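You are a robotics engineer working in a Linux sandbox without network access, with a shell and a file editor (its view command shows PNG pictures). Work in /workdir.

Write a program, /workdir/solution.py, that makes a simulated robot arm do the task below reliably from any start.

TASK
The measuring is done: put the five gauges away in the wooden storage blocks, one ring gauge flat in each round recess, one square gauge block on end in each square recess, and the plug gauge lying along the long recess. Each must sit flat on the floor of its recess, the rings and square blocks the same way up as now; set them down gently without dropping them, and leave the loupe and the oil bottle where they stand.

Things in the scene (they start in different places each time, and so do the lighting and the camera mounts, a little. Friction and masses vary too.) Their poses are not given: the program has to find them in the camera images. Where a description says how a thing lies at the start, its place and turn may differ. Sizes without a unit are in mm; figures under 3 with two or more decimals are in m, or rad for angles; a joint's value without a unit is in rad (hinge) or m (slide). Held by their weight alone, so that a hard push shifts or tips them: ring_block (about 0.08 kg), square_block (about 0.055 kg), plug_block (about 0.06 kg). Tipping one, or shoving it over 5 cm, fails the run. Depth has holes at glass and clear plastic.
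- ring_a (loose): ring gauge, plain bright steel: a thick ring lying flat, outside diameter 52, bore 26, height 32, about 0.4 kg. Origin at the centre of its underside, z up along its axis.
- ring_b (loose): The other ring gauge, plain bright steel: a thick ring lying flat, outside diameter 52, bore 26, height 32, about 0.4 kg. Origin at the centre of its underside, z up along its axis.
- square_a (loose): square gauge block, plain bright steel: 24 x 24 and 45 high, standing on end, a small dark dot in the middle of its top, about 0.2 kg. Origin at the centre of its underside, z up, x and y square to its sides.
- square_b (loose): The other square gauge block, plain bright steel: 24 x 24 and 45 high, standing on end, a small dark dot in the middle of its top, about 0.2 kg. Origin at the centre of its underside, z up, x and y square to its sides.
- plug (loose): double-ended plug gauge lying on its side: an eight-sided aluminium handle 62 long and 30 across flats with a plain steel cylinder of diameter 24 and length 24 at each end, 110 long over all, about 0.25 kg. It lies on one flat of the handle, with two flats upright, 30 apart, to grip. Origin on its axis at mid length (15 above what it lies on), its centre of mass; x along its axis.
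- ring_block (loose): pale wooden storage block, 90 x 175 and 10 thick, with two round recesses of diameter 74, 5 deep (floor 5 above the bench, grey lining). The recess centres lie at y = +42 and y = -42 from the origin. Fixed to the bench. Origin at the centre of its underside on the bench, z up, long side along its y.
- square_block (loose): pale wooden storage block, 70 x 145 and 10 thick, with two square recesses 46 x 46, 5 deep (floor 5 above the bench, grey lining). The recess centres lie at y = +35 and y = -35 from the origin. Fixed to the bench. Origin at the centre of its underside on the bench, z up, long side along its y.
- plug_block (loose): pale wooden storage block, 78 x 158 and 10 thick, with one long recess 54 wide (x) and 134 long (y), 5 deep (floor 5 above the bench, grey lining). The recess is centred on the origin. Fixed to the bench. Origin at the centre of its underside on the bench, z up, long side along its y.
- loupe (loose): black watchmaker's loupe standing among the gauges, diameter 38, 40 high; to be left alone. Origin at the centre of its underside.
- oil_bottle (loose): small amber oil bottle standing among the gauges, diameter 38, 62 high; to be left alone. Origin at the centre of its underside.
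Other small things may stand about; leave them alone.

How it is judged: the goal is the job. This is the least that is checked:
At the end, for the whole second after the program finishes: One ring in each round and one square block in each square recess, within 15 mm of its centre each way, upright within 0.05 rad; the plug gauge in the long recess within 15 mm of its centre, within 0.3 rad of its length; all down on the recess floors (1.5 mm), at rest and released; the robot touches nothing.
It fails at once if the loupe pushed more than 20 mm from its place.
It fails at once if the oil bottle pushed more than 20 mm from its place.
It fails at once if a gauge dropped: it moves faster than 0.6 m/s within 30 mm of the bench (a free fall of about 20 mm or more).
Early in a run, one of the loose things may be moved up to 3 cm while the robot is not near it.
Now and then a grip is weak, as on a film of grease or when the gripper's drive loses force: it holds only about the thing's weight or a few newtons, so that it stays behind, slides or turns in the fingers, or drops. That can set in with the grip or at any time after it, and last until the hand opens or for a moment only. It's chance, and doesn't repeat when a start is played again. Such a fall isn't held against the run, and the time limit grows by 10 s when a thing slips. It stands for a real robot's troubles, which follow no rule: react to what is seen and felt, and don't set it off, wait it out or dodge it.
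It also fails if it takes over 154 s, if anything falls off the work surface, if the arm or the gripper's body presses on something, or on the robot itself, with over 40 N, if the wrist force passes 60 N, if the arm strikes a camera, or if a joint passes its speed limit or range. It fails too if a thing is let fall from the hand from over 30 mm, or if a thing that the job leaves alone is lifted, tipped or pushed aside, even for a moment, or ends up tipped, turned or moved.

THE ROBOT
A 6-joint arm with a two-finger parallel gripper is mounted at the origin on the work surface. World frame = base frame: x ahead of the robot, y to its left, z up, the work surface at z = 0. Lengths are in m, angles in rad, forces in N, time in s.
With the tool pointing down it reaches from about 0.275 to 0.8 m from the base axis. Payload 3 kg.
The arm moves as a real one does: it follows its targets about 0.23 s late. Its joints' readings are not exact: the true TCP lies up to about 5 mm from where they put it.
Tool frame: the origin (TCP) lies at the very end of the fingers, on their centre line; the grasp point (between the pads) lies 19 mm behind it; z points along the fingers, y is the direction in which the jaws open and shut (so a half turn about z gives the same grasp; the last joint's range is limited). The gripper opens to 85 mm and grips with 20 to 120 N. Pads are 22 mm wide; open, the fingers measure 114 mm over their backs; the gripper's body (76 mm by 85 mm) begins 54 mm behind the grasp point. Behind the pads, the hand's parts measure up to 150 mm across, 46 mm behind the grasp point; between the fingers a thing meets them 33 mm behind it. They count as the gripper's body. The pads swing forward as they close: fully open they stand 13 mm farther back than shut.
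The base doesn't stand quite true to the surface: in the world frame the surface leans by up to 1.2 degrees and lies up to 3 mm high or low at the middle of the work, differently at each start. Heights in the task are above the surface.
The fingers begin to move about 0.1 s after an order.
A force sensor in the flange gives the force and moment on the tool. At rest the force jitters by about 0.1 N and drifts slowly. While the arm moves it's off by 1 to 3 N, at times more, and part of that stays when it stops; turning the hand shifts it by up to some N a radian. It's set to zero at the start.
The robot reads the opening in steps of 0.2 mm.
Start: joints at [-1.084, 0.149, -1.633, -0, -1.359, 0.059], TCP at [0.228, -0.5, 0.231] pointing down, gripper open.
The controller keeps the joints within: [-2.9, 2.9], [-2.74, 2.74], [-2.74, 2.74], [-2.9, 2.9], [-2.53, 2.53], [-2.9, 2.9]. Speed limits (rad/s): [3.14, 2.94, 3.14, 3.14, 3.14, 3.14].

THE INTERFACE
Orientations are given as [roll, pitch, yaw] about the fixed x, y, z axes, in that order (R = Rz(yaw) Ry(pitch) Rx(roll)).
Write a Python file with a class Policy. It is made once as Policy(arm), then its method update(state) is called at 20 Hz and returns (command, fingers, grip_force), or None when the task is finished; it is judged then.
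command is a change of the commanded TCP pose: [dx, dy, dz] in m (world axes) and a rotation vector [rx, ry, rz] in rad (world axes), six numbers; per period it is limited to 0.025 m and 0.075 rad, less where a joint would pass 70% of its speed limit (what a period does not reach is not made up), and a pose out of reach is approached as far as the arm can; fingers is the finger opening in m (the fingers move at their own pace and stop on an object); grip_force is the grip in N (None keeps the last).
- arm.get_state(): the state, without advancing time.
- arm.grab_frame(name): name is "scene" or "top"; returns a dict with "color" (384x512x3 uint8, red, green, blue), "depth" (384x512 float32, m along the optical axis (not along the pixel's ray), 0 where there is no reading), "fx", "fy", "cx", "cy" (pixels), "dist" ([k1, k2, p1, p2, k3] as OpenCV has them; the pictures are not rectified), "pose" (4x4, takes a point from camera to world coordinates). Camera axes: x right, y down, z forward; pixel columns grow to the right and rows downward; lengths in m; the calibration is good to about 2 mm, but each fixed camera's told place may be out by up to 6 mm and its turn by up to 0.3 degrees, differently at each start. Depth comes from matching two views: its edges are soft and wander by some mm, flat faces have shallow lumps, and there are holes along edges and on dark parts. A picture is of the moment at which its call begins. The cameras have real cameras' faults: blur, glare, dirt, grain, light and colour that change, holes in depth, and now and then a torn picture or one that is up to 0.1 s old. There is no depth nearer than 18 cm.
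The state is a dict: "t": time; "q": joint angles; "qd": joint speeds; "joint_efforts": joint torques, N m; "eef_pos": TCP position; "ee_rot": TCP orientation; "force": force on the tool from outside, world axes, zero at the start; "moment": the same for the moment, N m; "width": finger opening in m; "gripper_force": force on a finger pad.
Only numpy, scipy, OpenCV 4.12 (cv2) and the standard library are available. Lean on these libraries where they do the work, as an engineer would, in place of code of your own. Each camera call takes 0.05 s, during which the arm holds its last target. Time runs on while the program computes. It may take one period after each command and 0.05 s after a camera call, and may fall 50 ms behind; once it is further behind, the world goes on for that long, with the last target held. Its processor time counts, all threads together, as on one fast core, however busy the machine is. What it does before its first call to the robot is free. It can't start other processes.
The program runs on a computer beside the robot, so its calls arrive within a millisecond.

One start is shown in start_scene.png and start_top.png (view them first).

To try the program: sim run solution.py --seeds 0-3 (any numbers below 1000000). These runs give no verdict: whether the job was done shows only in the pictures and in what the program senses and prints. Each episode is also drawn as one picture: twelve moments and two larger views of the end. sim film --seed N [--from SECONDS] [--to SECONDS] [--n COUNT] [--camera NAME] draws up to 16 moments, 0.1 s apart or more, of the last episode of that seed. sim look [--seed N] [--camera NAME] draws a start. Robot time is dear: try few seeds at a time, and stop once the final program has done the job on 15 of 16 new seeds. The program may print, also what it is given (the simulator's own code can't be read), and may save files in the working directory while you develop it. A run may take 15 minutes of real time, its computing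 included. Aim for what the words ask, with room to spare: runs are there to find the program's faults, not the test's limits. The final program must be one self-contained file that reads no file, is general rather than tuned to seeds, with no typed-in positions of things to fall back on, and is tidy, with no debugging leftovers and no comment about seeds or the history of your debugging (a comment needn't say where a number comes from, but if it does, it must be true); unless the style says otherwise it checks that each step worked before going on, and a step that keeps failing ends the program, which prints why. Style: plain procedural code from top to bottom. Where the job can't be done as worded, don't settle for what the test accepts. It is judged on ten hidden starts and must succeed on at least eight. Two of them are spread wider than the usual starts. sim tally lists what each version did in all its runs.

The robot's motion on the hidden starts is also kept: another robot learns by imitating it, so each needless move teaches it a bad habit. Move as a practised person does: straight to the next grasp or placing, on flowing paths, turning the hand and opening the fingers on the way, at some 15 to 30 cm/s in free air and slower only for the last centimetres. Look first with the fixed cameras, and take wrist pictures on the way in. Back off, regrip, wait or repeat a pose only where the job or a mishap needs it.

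View /workdir/start_scene.png

View /workdir/start_top.png

```bash
cd /workdir; ls -la; sim --help; sim run --help; sim look --help; sim film --help; nproc; python3 -c "import cv2,scipy,numpy;print(cv2.__version__,scipy.__version__,numpy.__version__)"
```

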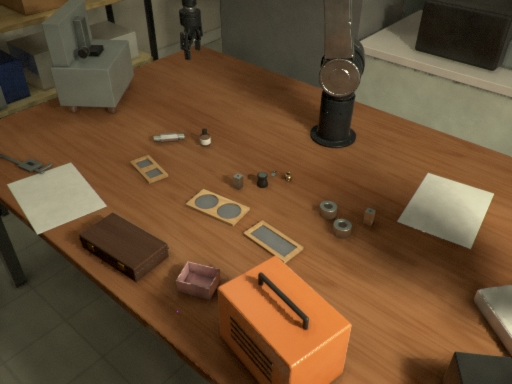

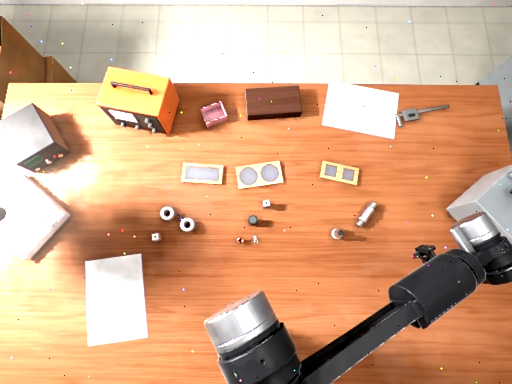

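```text
total 472
drwxr-xr-x  3 agent agent   4096 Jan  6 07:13 .
drwxr-xr-x 23 root  root    4096 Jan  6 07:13 ..
drwxr-xr-x  2 agent agent   4096 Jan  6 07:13 pics
-rw-r--r--  1 agent agent 255864 Jan  1  1970 start_scene.png
-rw-r--r--  1 agent agent 211354 Jan  1  1970 start_top.png
usage: sim [-h] {run,look,film,tally} ...

positional arguments:
  {run,look,film,tally}

options:
  -h, --help            show this help message and exit
usage: sim run [-h] [--seeds SEEDS] [--film] program

positional arguments:
  program

options:
  -h, --help     show this help message and exit
  --seeds SEEDS
  --film
usage: sim look [-h] [--seed SEED] [--camera CAMERA]

options:
  -h, --help       show this help message and exit
  --seed SEED
  --camera CAMERA
usage: sim film [-h] [--seed SEED] [--from START] [--to STOP] [--n N]
                [--camera CAMERA]

options:
  -h, --help       show this help message and exit
  --seed SEED
  --from START
  --to STOP
  --n N
  --camera CAMERA
4
4.12.0 1.16.1 2.3.5
```

```bash
cd /workdir; mkdir -p data; cat > cap.py <<'E'
import pickle,time,os
import numpy as np
class Policy:
    def __init__(s,arm):
        s.arm=arm
    def update(s,st):
        fr={'state':st,'top':[],'scene':[]}
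        for i in range(6):
            for n in('top','scene'):
                fr[n].append(s.arm.grab_frame(n))
        k=len(os.listdir('/workdir/data'))
        pickle.dump(fr,open('/workdir/data/c%02d.pkl'%k,'wb'))
        print(k,st)
        for n in('top','scene'):
            print({a:b for a,b in fr[n][0].items() if a not in('color','depth')})
        return None
E
sim run cap.py --seeds 0-1; ls data pics; sim tally
```

```text
seed 0: ran (1.9 s)
  peaks (forces smoothed over 0.04 s; joint_speed as a share of its limit): {'wrist_N': 0.02, 'joint_speed': 0.0}
  printed:
    1 {'t': 0.0, 'q': array([-1.08410271e+00,  1.49598186e-01, -1.63352719e+00,  8.48986090e-05,
           -1.35949995e+00,  5.88755151e-02]), 'qd': array([ 0.00098228, -0.00023814, -0.00145268, -0.00043026, -0.00062862,
            0.0001217 ]), 'joint_efforts': array([-1.14036927e-01, -2.50040017e+01,  2.53974380e+01, -7.67885537e-01,
           -1.28105375e-02,  2.41257480e-02]), 'eef_pos': array([ 0.22810167, -0.50020525,  0.23076241]), 'ee_rot': array([-3.14157057e+00,  1.03575892e-03, -1.14299606e+00]), 'force': array([0., 0., 0.]), 'moment': array([-5.76904774e-05, -8.11723448e-04,  4.91019955e-04]), 'gripper_force': 0.0, 'width': 0.085436}
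    {'fx': 314.92800000000005, 'fy': 314.112, 'cx': 248.756, 'cy': 193.3, 'dist': array([-0.05142,  0.05377, -0.00019,  0.00067, -0.01749]), 'pose': array([[-0.02401818, -0.97536755,  0.21927441,  0.24129323],
           [-0.99962244,  0.02635918,  0.0077564 ,  0.00406531],
           [-0.01334524, -0.21900533, -0.9756324 ,  1.19547194],
           [ 0.        ,  0.        ,  0.        ,  1.        ]])}
    {'fx': 489.92, 'fy': 489.92, 'cx': 255.5, 'cy': 189.47333333333333, 'dist': array([0.0297, 0.    , 0.    , 0.    , 0.    ]), 'pose': array([[-0.67657969,  0.45070694, -0.58232566,  1.35367021],
           [ 0.73617363,  0.43223625, -0.52078806,  0.80974149],
           [ 0.01697947, -0.78104742, -0.62424083,  0.9710145 ],
           [ 0.        ,  0.        ,  0.        ,  1.        ]])}
seed 1: ran (1.9 s)
  peaks (forces smoothed over 0.04 s; joint_speed as a share of its limit): {'wrist_N': 0.02, 'joint_speed': 0.0}
  printed:
    0 {'t': 0.0, 'q': array([-1.08411336e+00,  1.49610292e-01, -1.63354218e+00,  6.86379374e-05,
           -1.35949559e+00,  5.89057580e-02]), 'qd': array([-3.01712409e-05,  3.75825214e-04, -1.90915330e-03, -2.61930913e-04,
            2.80679820e-03,  1.24075951e-03]), 'joint_efforts': array([  0.42498521, -25.16788328,  20.19676674,  -0.71504681,
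             0.04660414,   0.05602636]), 'eef_pos': array([ 0.22808932, -0.50020524,  0.23074918]), 'ee_rot': array([-3.14158781e+00,  1.05752465e-03, -1.14303354e+00]), 'force': array([0., 0., 0.]), 'moment': array([0.00940834, 0.00627186, 0.00354516]), 'gripper_force': 0.0, 'width': 0.085436}
    {'fx': 314.92800000000005, 'fy': 314.112, 'cx': 248.756, 'cy': 193.3, 'dist': array([-0.05142,  0.05377, -0.00019,  0.00067, -0.01749]), 'pose': array([[-3.85648505e-02, -9.76769692e-01,  2.10793077e-01,
             2.43521037e-01],
           [-9.99223748e-01,  3.93932706e-02, -2.69276516e-04,
             2.92793915e-02],
           [-8.04080757e-03, -2.10639833e-01, -9.77530668e-01,
             1.21808932e+00],
           [ 0.00000000e+00,  0.00000000e+00,  0.00000000e+00,
             1.00000000e+00]])}
    {'fx': 489.92, 'fy': 489.92, 'cx': 255.5, 'cy': 189.47333333333333, 'dist': array([0.0297, 0.    , 0.    , 0.    , 0.    ]), 'pose': array([[-0.66223473,  0.44215419, -0.60493375,  1.37124418],
           [ 0.74910368,  0.40899068, -0.52112407,  0.80009026],
           [ 0.01699507, -0.79826456, -0.60206716,  0.90605679],
           [ 0.        ,  0.        ,  0.        ,  1.        ]])}
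2 run
data:
c00.pkl
c01.pkl

pics:
version 1, cap.py: 2 runs, on seeds 0-1; peak wrist force 0 N, highest fall 0 mm, largest shift of a thing to be left alone 0 mm
The program as it stands hasn't run.
```

```bash
cd /workdir; sim run cap.py --seeds 2-9 | grep -c ran; ls data pics; cat > v.py <<'E'
import pickle,sys,cv2,numpy as np,glob
fs=sorted(glob.glob('data/c*.pkl'))
ims=[]
for f in fs:
    d=pickle.load(open(f,'rb'))
    ims.append(np.hstack([d['top'][0]['color'],d['scene'][0]['color']]))
for k in range(0,len(ims),6):
    s=ims[k:k+6]
    while len(s)<6:s.append(np.zeros_like(ims[0]))
    cv2.imwrite('o%d.png'%(k//6),np.vstack([np.hstack(s[i:i+2]) for i in (0,2,4)])[...,::-1])
E
python3 v.py
```

View /workdir/o0.png

View /workdir/o1.png

```text
8
data:
c00.pkl
c01.pkl
c02.pkl
c03.pkl
c04.pkl
c05.pkl
c06.pkl
c07.pkl
c08.pkl
c09.pkl

pics:
```

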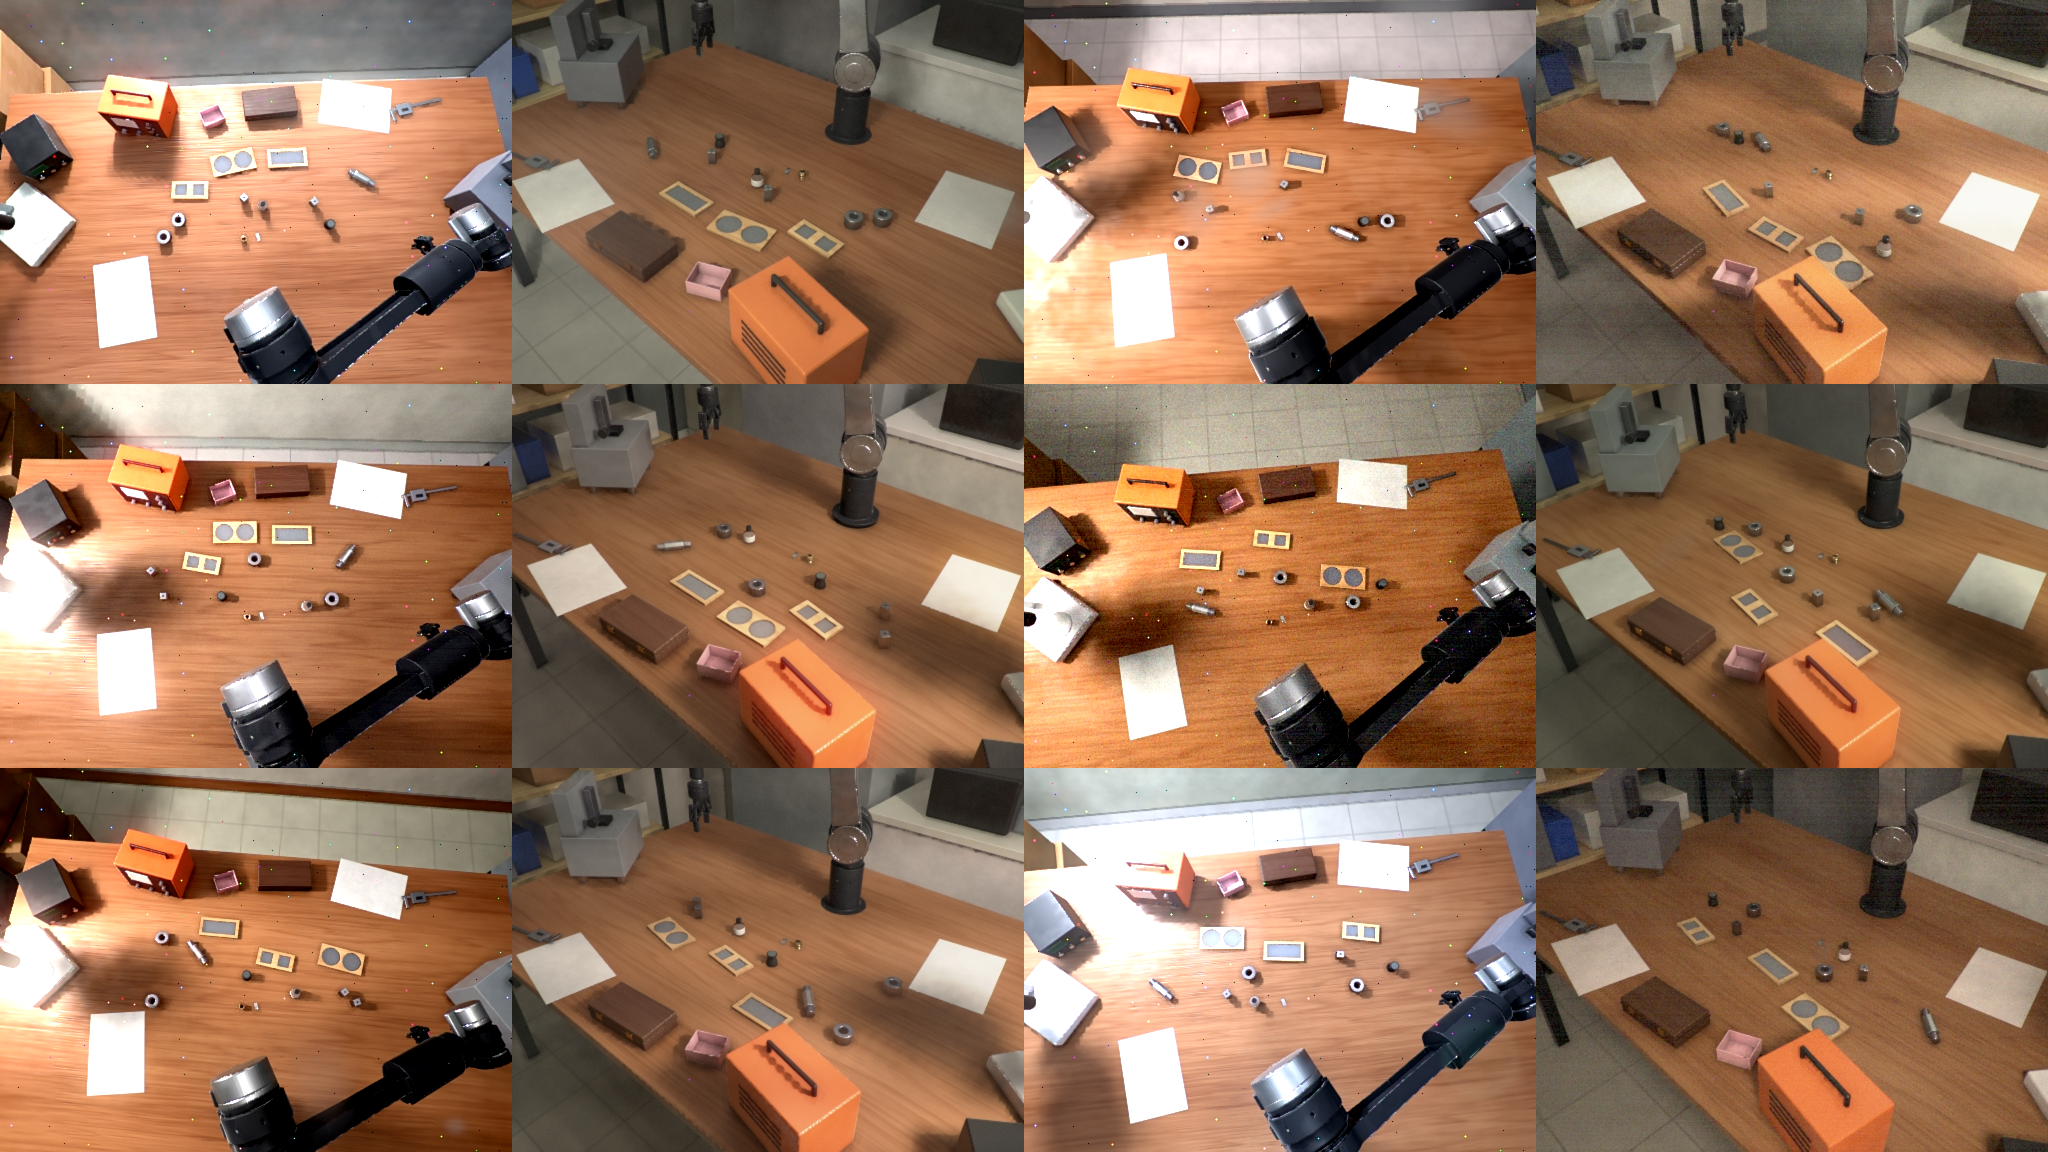

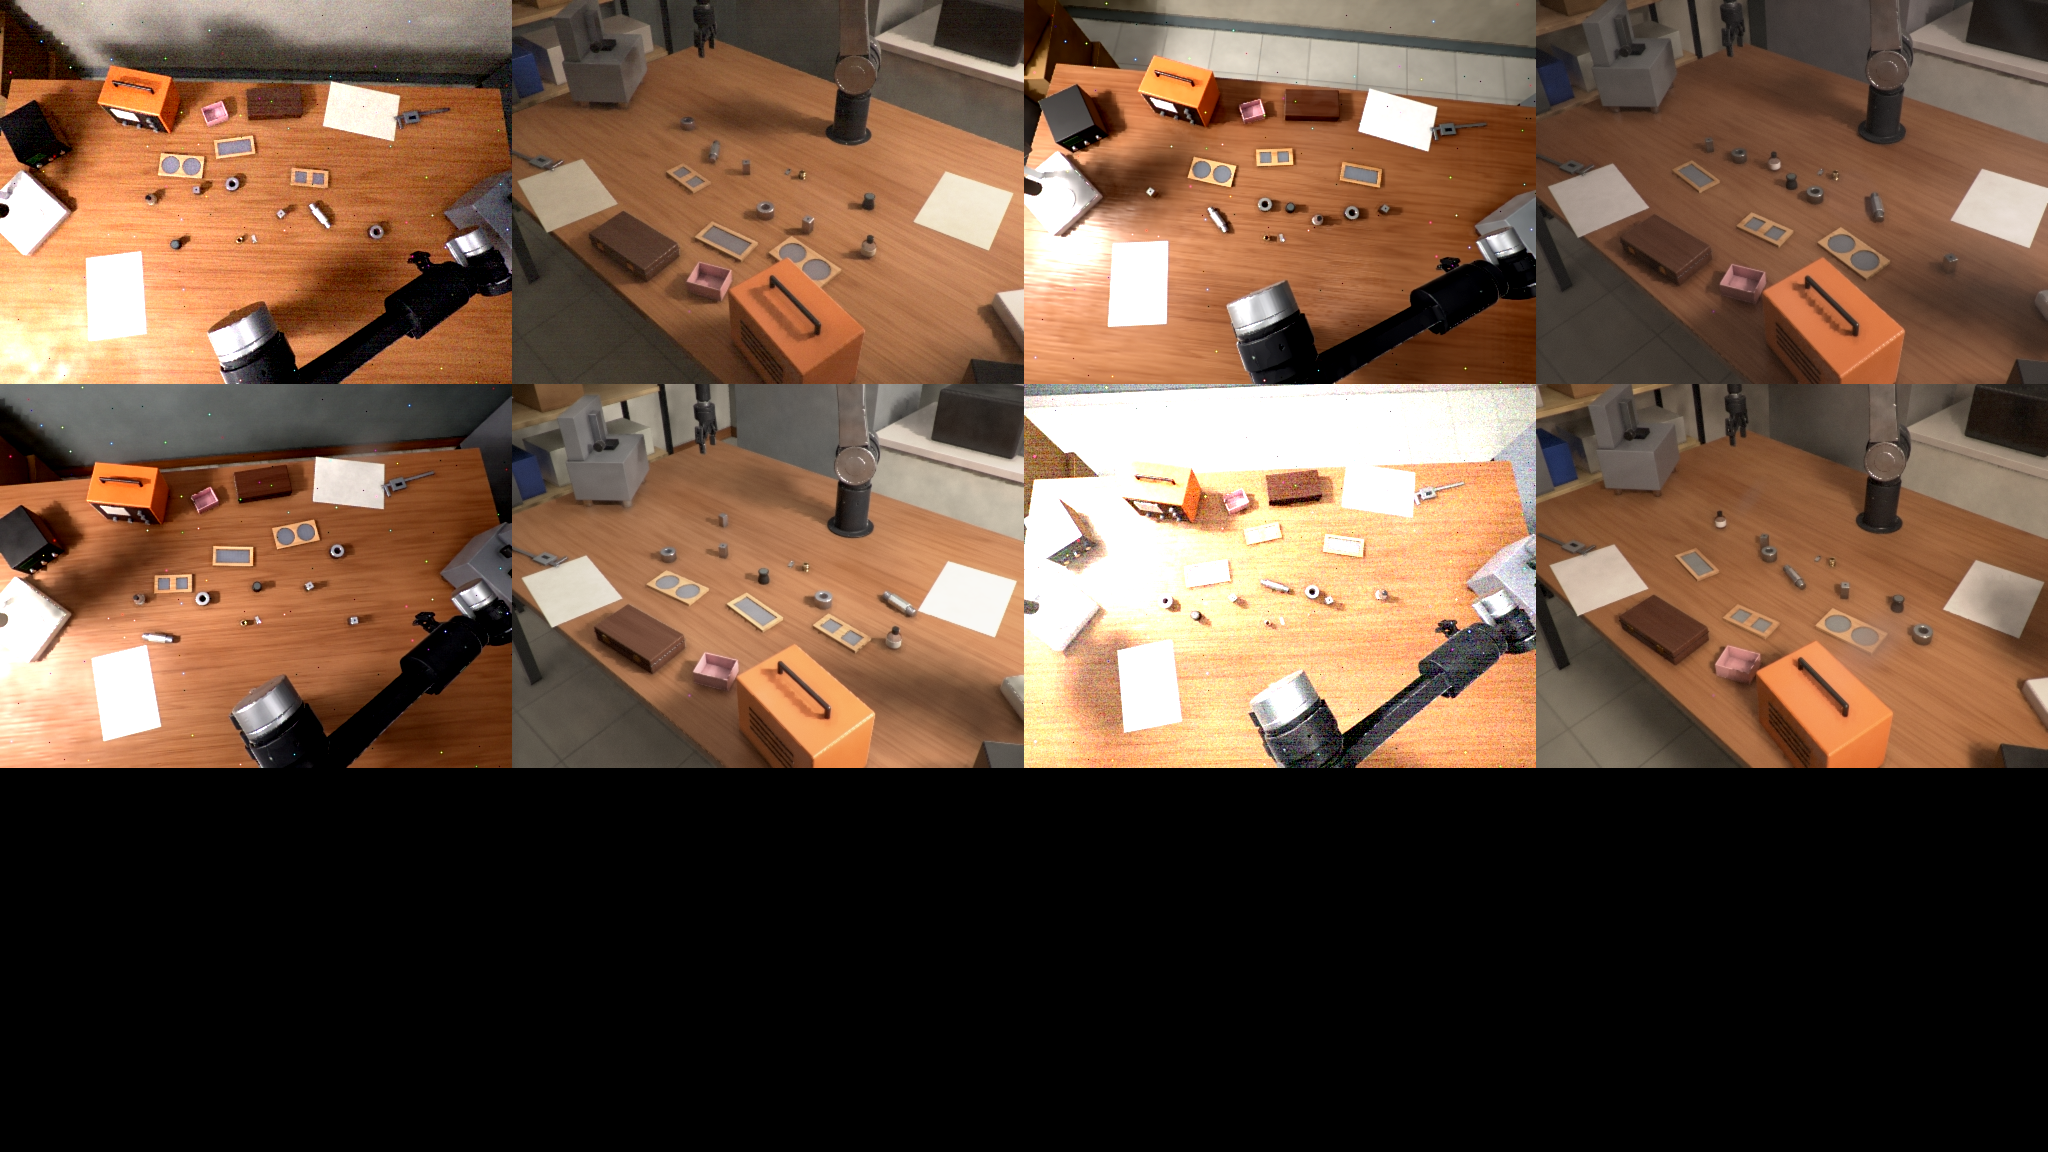

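```bash
cd /workdir; cat > lib.py <<'E'
import pickle,cv2,numpy as np,glob
def load(k): return pickle.load(open('data/c%02d.pkl'%k,'rb'))
def K(f): return np.array([[f['fx'],0,f['cx']],[0,f['fy'],f['cy']],[0,0,1]])
def rays(f):
    u,v=np.meshgrid(np.arange(512.),np.arange(384.))
    p=cv2.undistortPoints(np.stack([u,v],-1).reshape(-1,1,2),K(f),np.array(f['dist'])).reshape(384,512,2)
    return np.dstack([p,np.ones((384,512))])@f['pose'][:3,:3].T
def cloud(fs):
    D=np.array([f['depth'] for f in fs]);n=(D>0).sum(0)
    d=D.sum(0)/np.maximum(n,1);d[n==0]=np.nan
    return rays(fs[0])*d[...,None]+fs[0]['pose'][:3,3]
def plane(P):
    m=(P[...,0]>.25)&(P[...,0]<.75)&(abs(P[...,1])<.5)&(abs(P[...,2])<.03)
    p=P[m];A=np.c_[p[:,:2]-[.5,0],np.ones(len(p))];w=np.ones(len(p),bool)
    for t in(.01,.005,.004,.003):
        c=np.linalg.lstsq(A[w],p[w,2],rcond=None)[0];r=p[:,2]-A@c;w=abs(r)<t
    return c,r[w].std(),w.mean()
def proj(f,X):
    T=np.linalg.inv(f['pose']);r,_=cv2.Rodrigues(T[:3,:3])
    return cv2.projectPoints(X.reshape(-1,3),r,T[:3,3],K(f),np.array(f['dist']))[0].reshape(X.shape[:-1]+(2,))
E
cat > v2.py <<'E'
from lib import *
import sys
for k in range(10):
  d=load(k);rows=[]
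  for n,(r0,r1,c0,c1) in(('top',(125,265,110,410)),('scene',(115,295,100,400))):
    fs=d[n];P=cloud(fs);c,s,w=plane(P);print(k,n,c.round(4),round(s,4),round(w,2))
    def H(P):
        h=P[...,2]-(P[...,0]-.5)*c[0]-P[...,1]*c[1]-c[2]
        im=cv2.applyColorMap(np.clip(np.nan_to_num(h+.01)/.06*255,0,255).astype(np.uint8),cv2.COLORMAP_TURBO);im[np.isnan(h)]=0;return im
    col=np.mean([f['color'] for f in fs],0).astype(np.uint8)[...,::-1]
    rows.append(np.hstack([cv2.resize(a[r0:r1,c0:c1],None,fx=3,fy=3,interpolation=cv2.INTER_NEAREST) for a in(col,H(P))]))
    rows.append(np.hstack([cv2.resize(a[r0:r1,c0:c1],None,fx=3,fy=3,interpolation=cv2.INTER_NEAREST) for a in(fs[0]['color'][...,::-1],H(cloud(fs[:1])))]))
  cv2.imwrite('h%d.png'%k,np.vstack(rows))
E
python3 v2.py
```

View /workdir/h0.png

View /workdir/h9.png

```text
0 top [-0.017   0.0043  0.0027] 0.0016 0.74
0 scene [-0.0154  0.0011 -0.0088] 0.0016 0.59
1 top [-0.0004  0.0132  0.0064] 0.0015 0.73
1 scene [-0.0017  0.0144  0.0014] 0.0016 0.55
2 top [ 0.0209  0.0023 -0.0016] 0.0016 0.72
2 scene [ 0.0247  0.0053 -0.0029] 0.0016 0.57
3 top [ 0.0059  0.0136 -0.0046] 0.0016 0.7
3 scene [ 0.0041  0.0166 -0.0044] 0.0016 0.61
4 top [-0.0129 -0.0037 -0.0084] 0.0016 0.71
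4 scene [-0.0142 -0.0029  0.005 ] 0.0016 0.61
5 top [ 0.0001  0.0177 -0.0013] 0.0016 0.72
5 scene [-0.004   0.0143  0.0045] 0.0016 0.59
6 top [-0.0114 -0.0003  0.    ] 0.0015 0.72
6 scene [-0.0088  0.0035  0.0047] 0.0016 0.6
7 top [ 0.0134  0.0151 -0.0001] 0.0015 0.74
7 scene [0.0093 0.018  0.0096] 0.0016 0.64
8 top [-0.0064 -0.0008  0.0045] 0.0016 0.72
8 scene [-0.0023 -0.0061 -0.001 ] 0.0016 0.61
9 top [-0.0123 -0.0079  0.0023] 0.0016 0.72
9 scene [-0.0086 -0.0033 -0.0032] 0.0016 0.55
```

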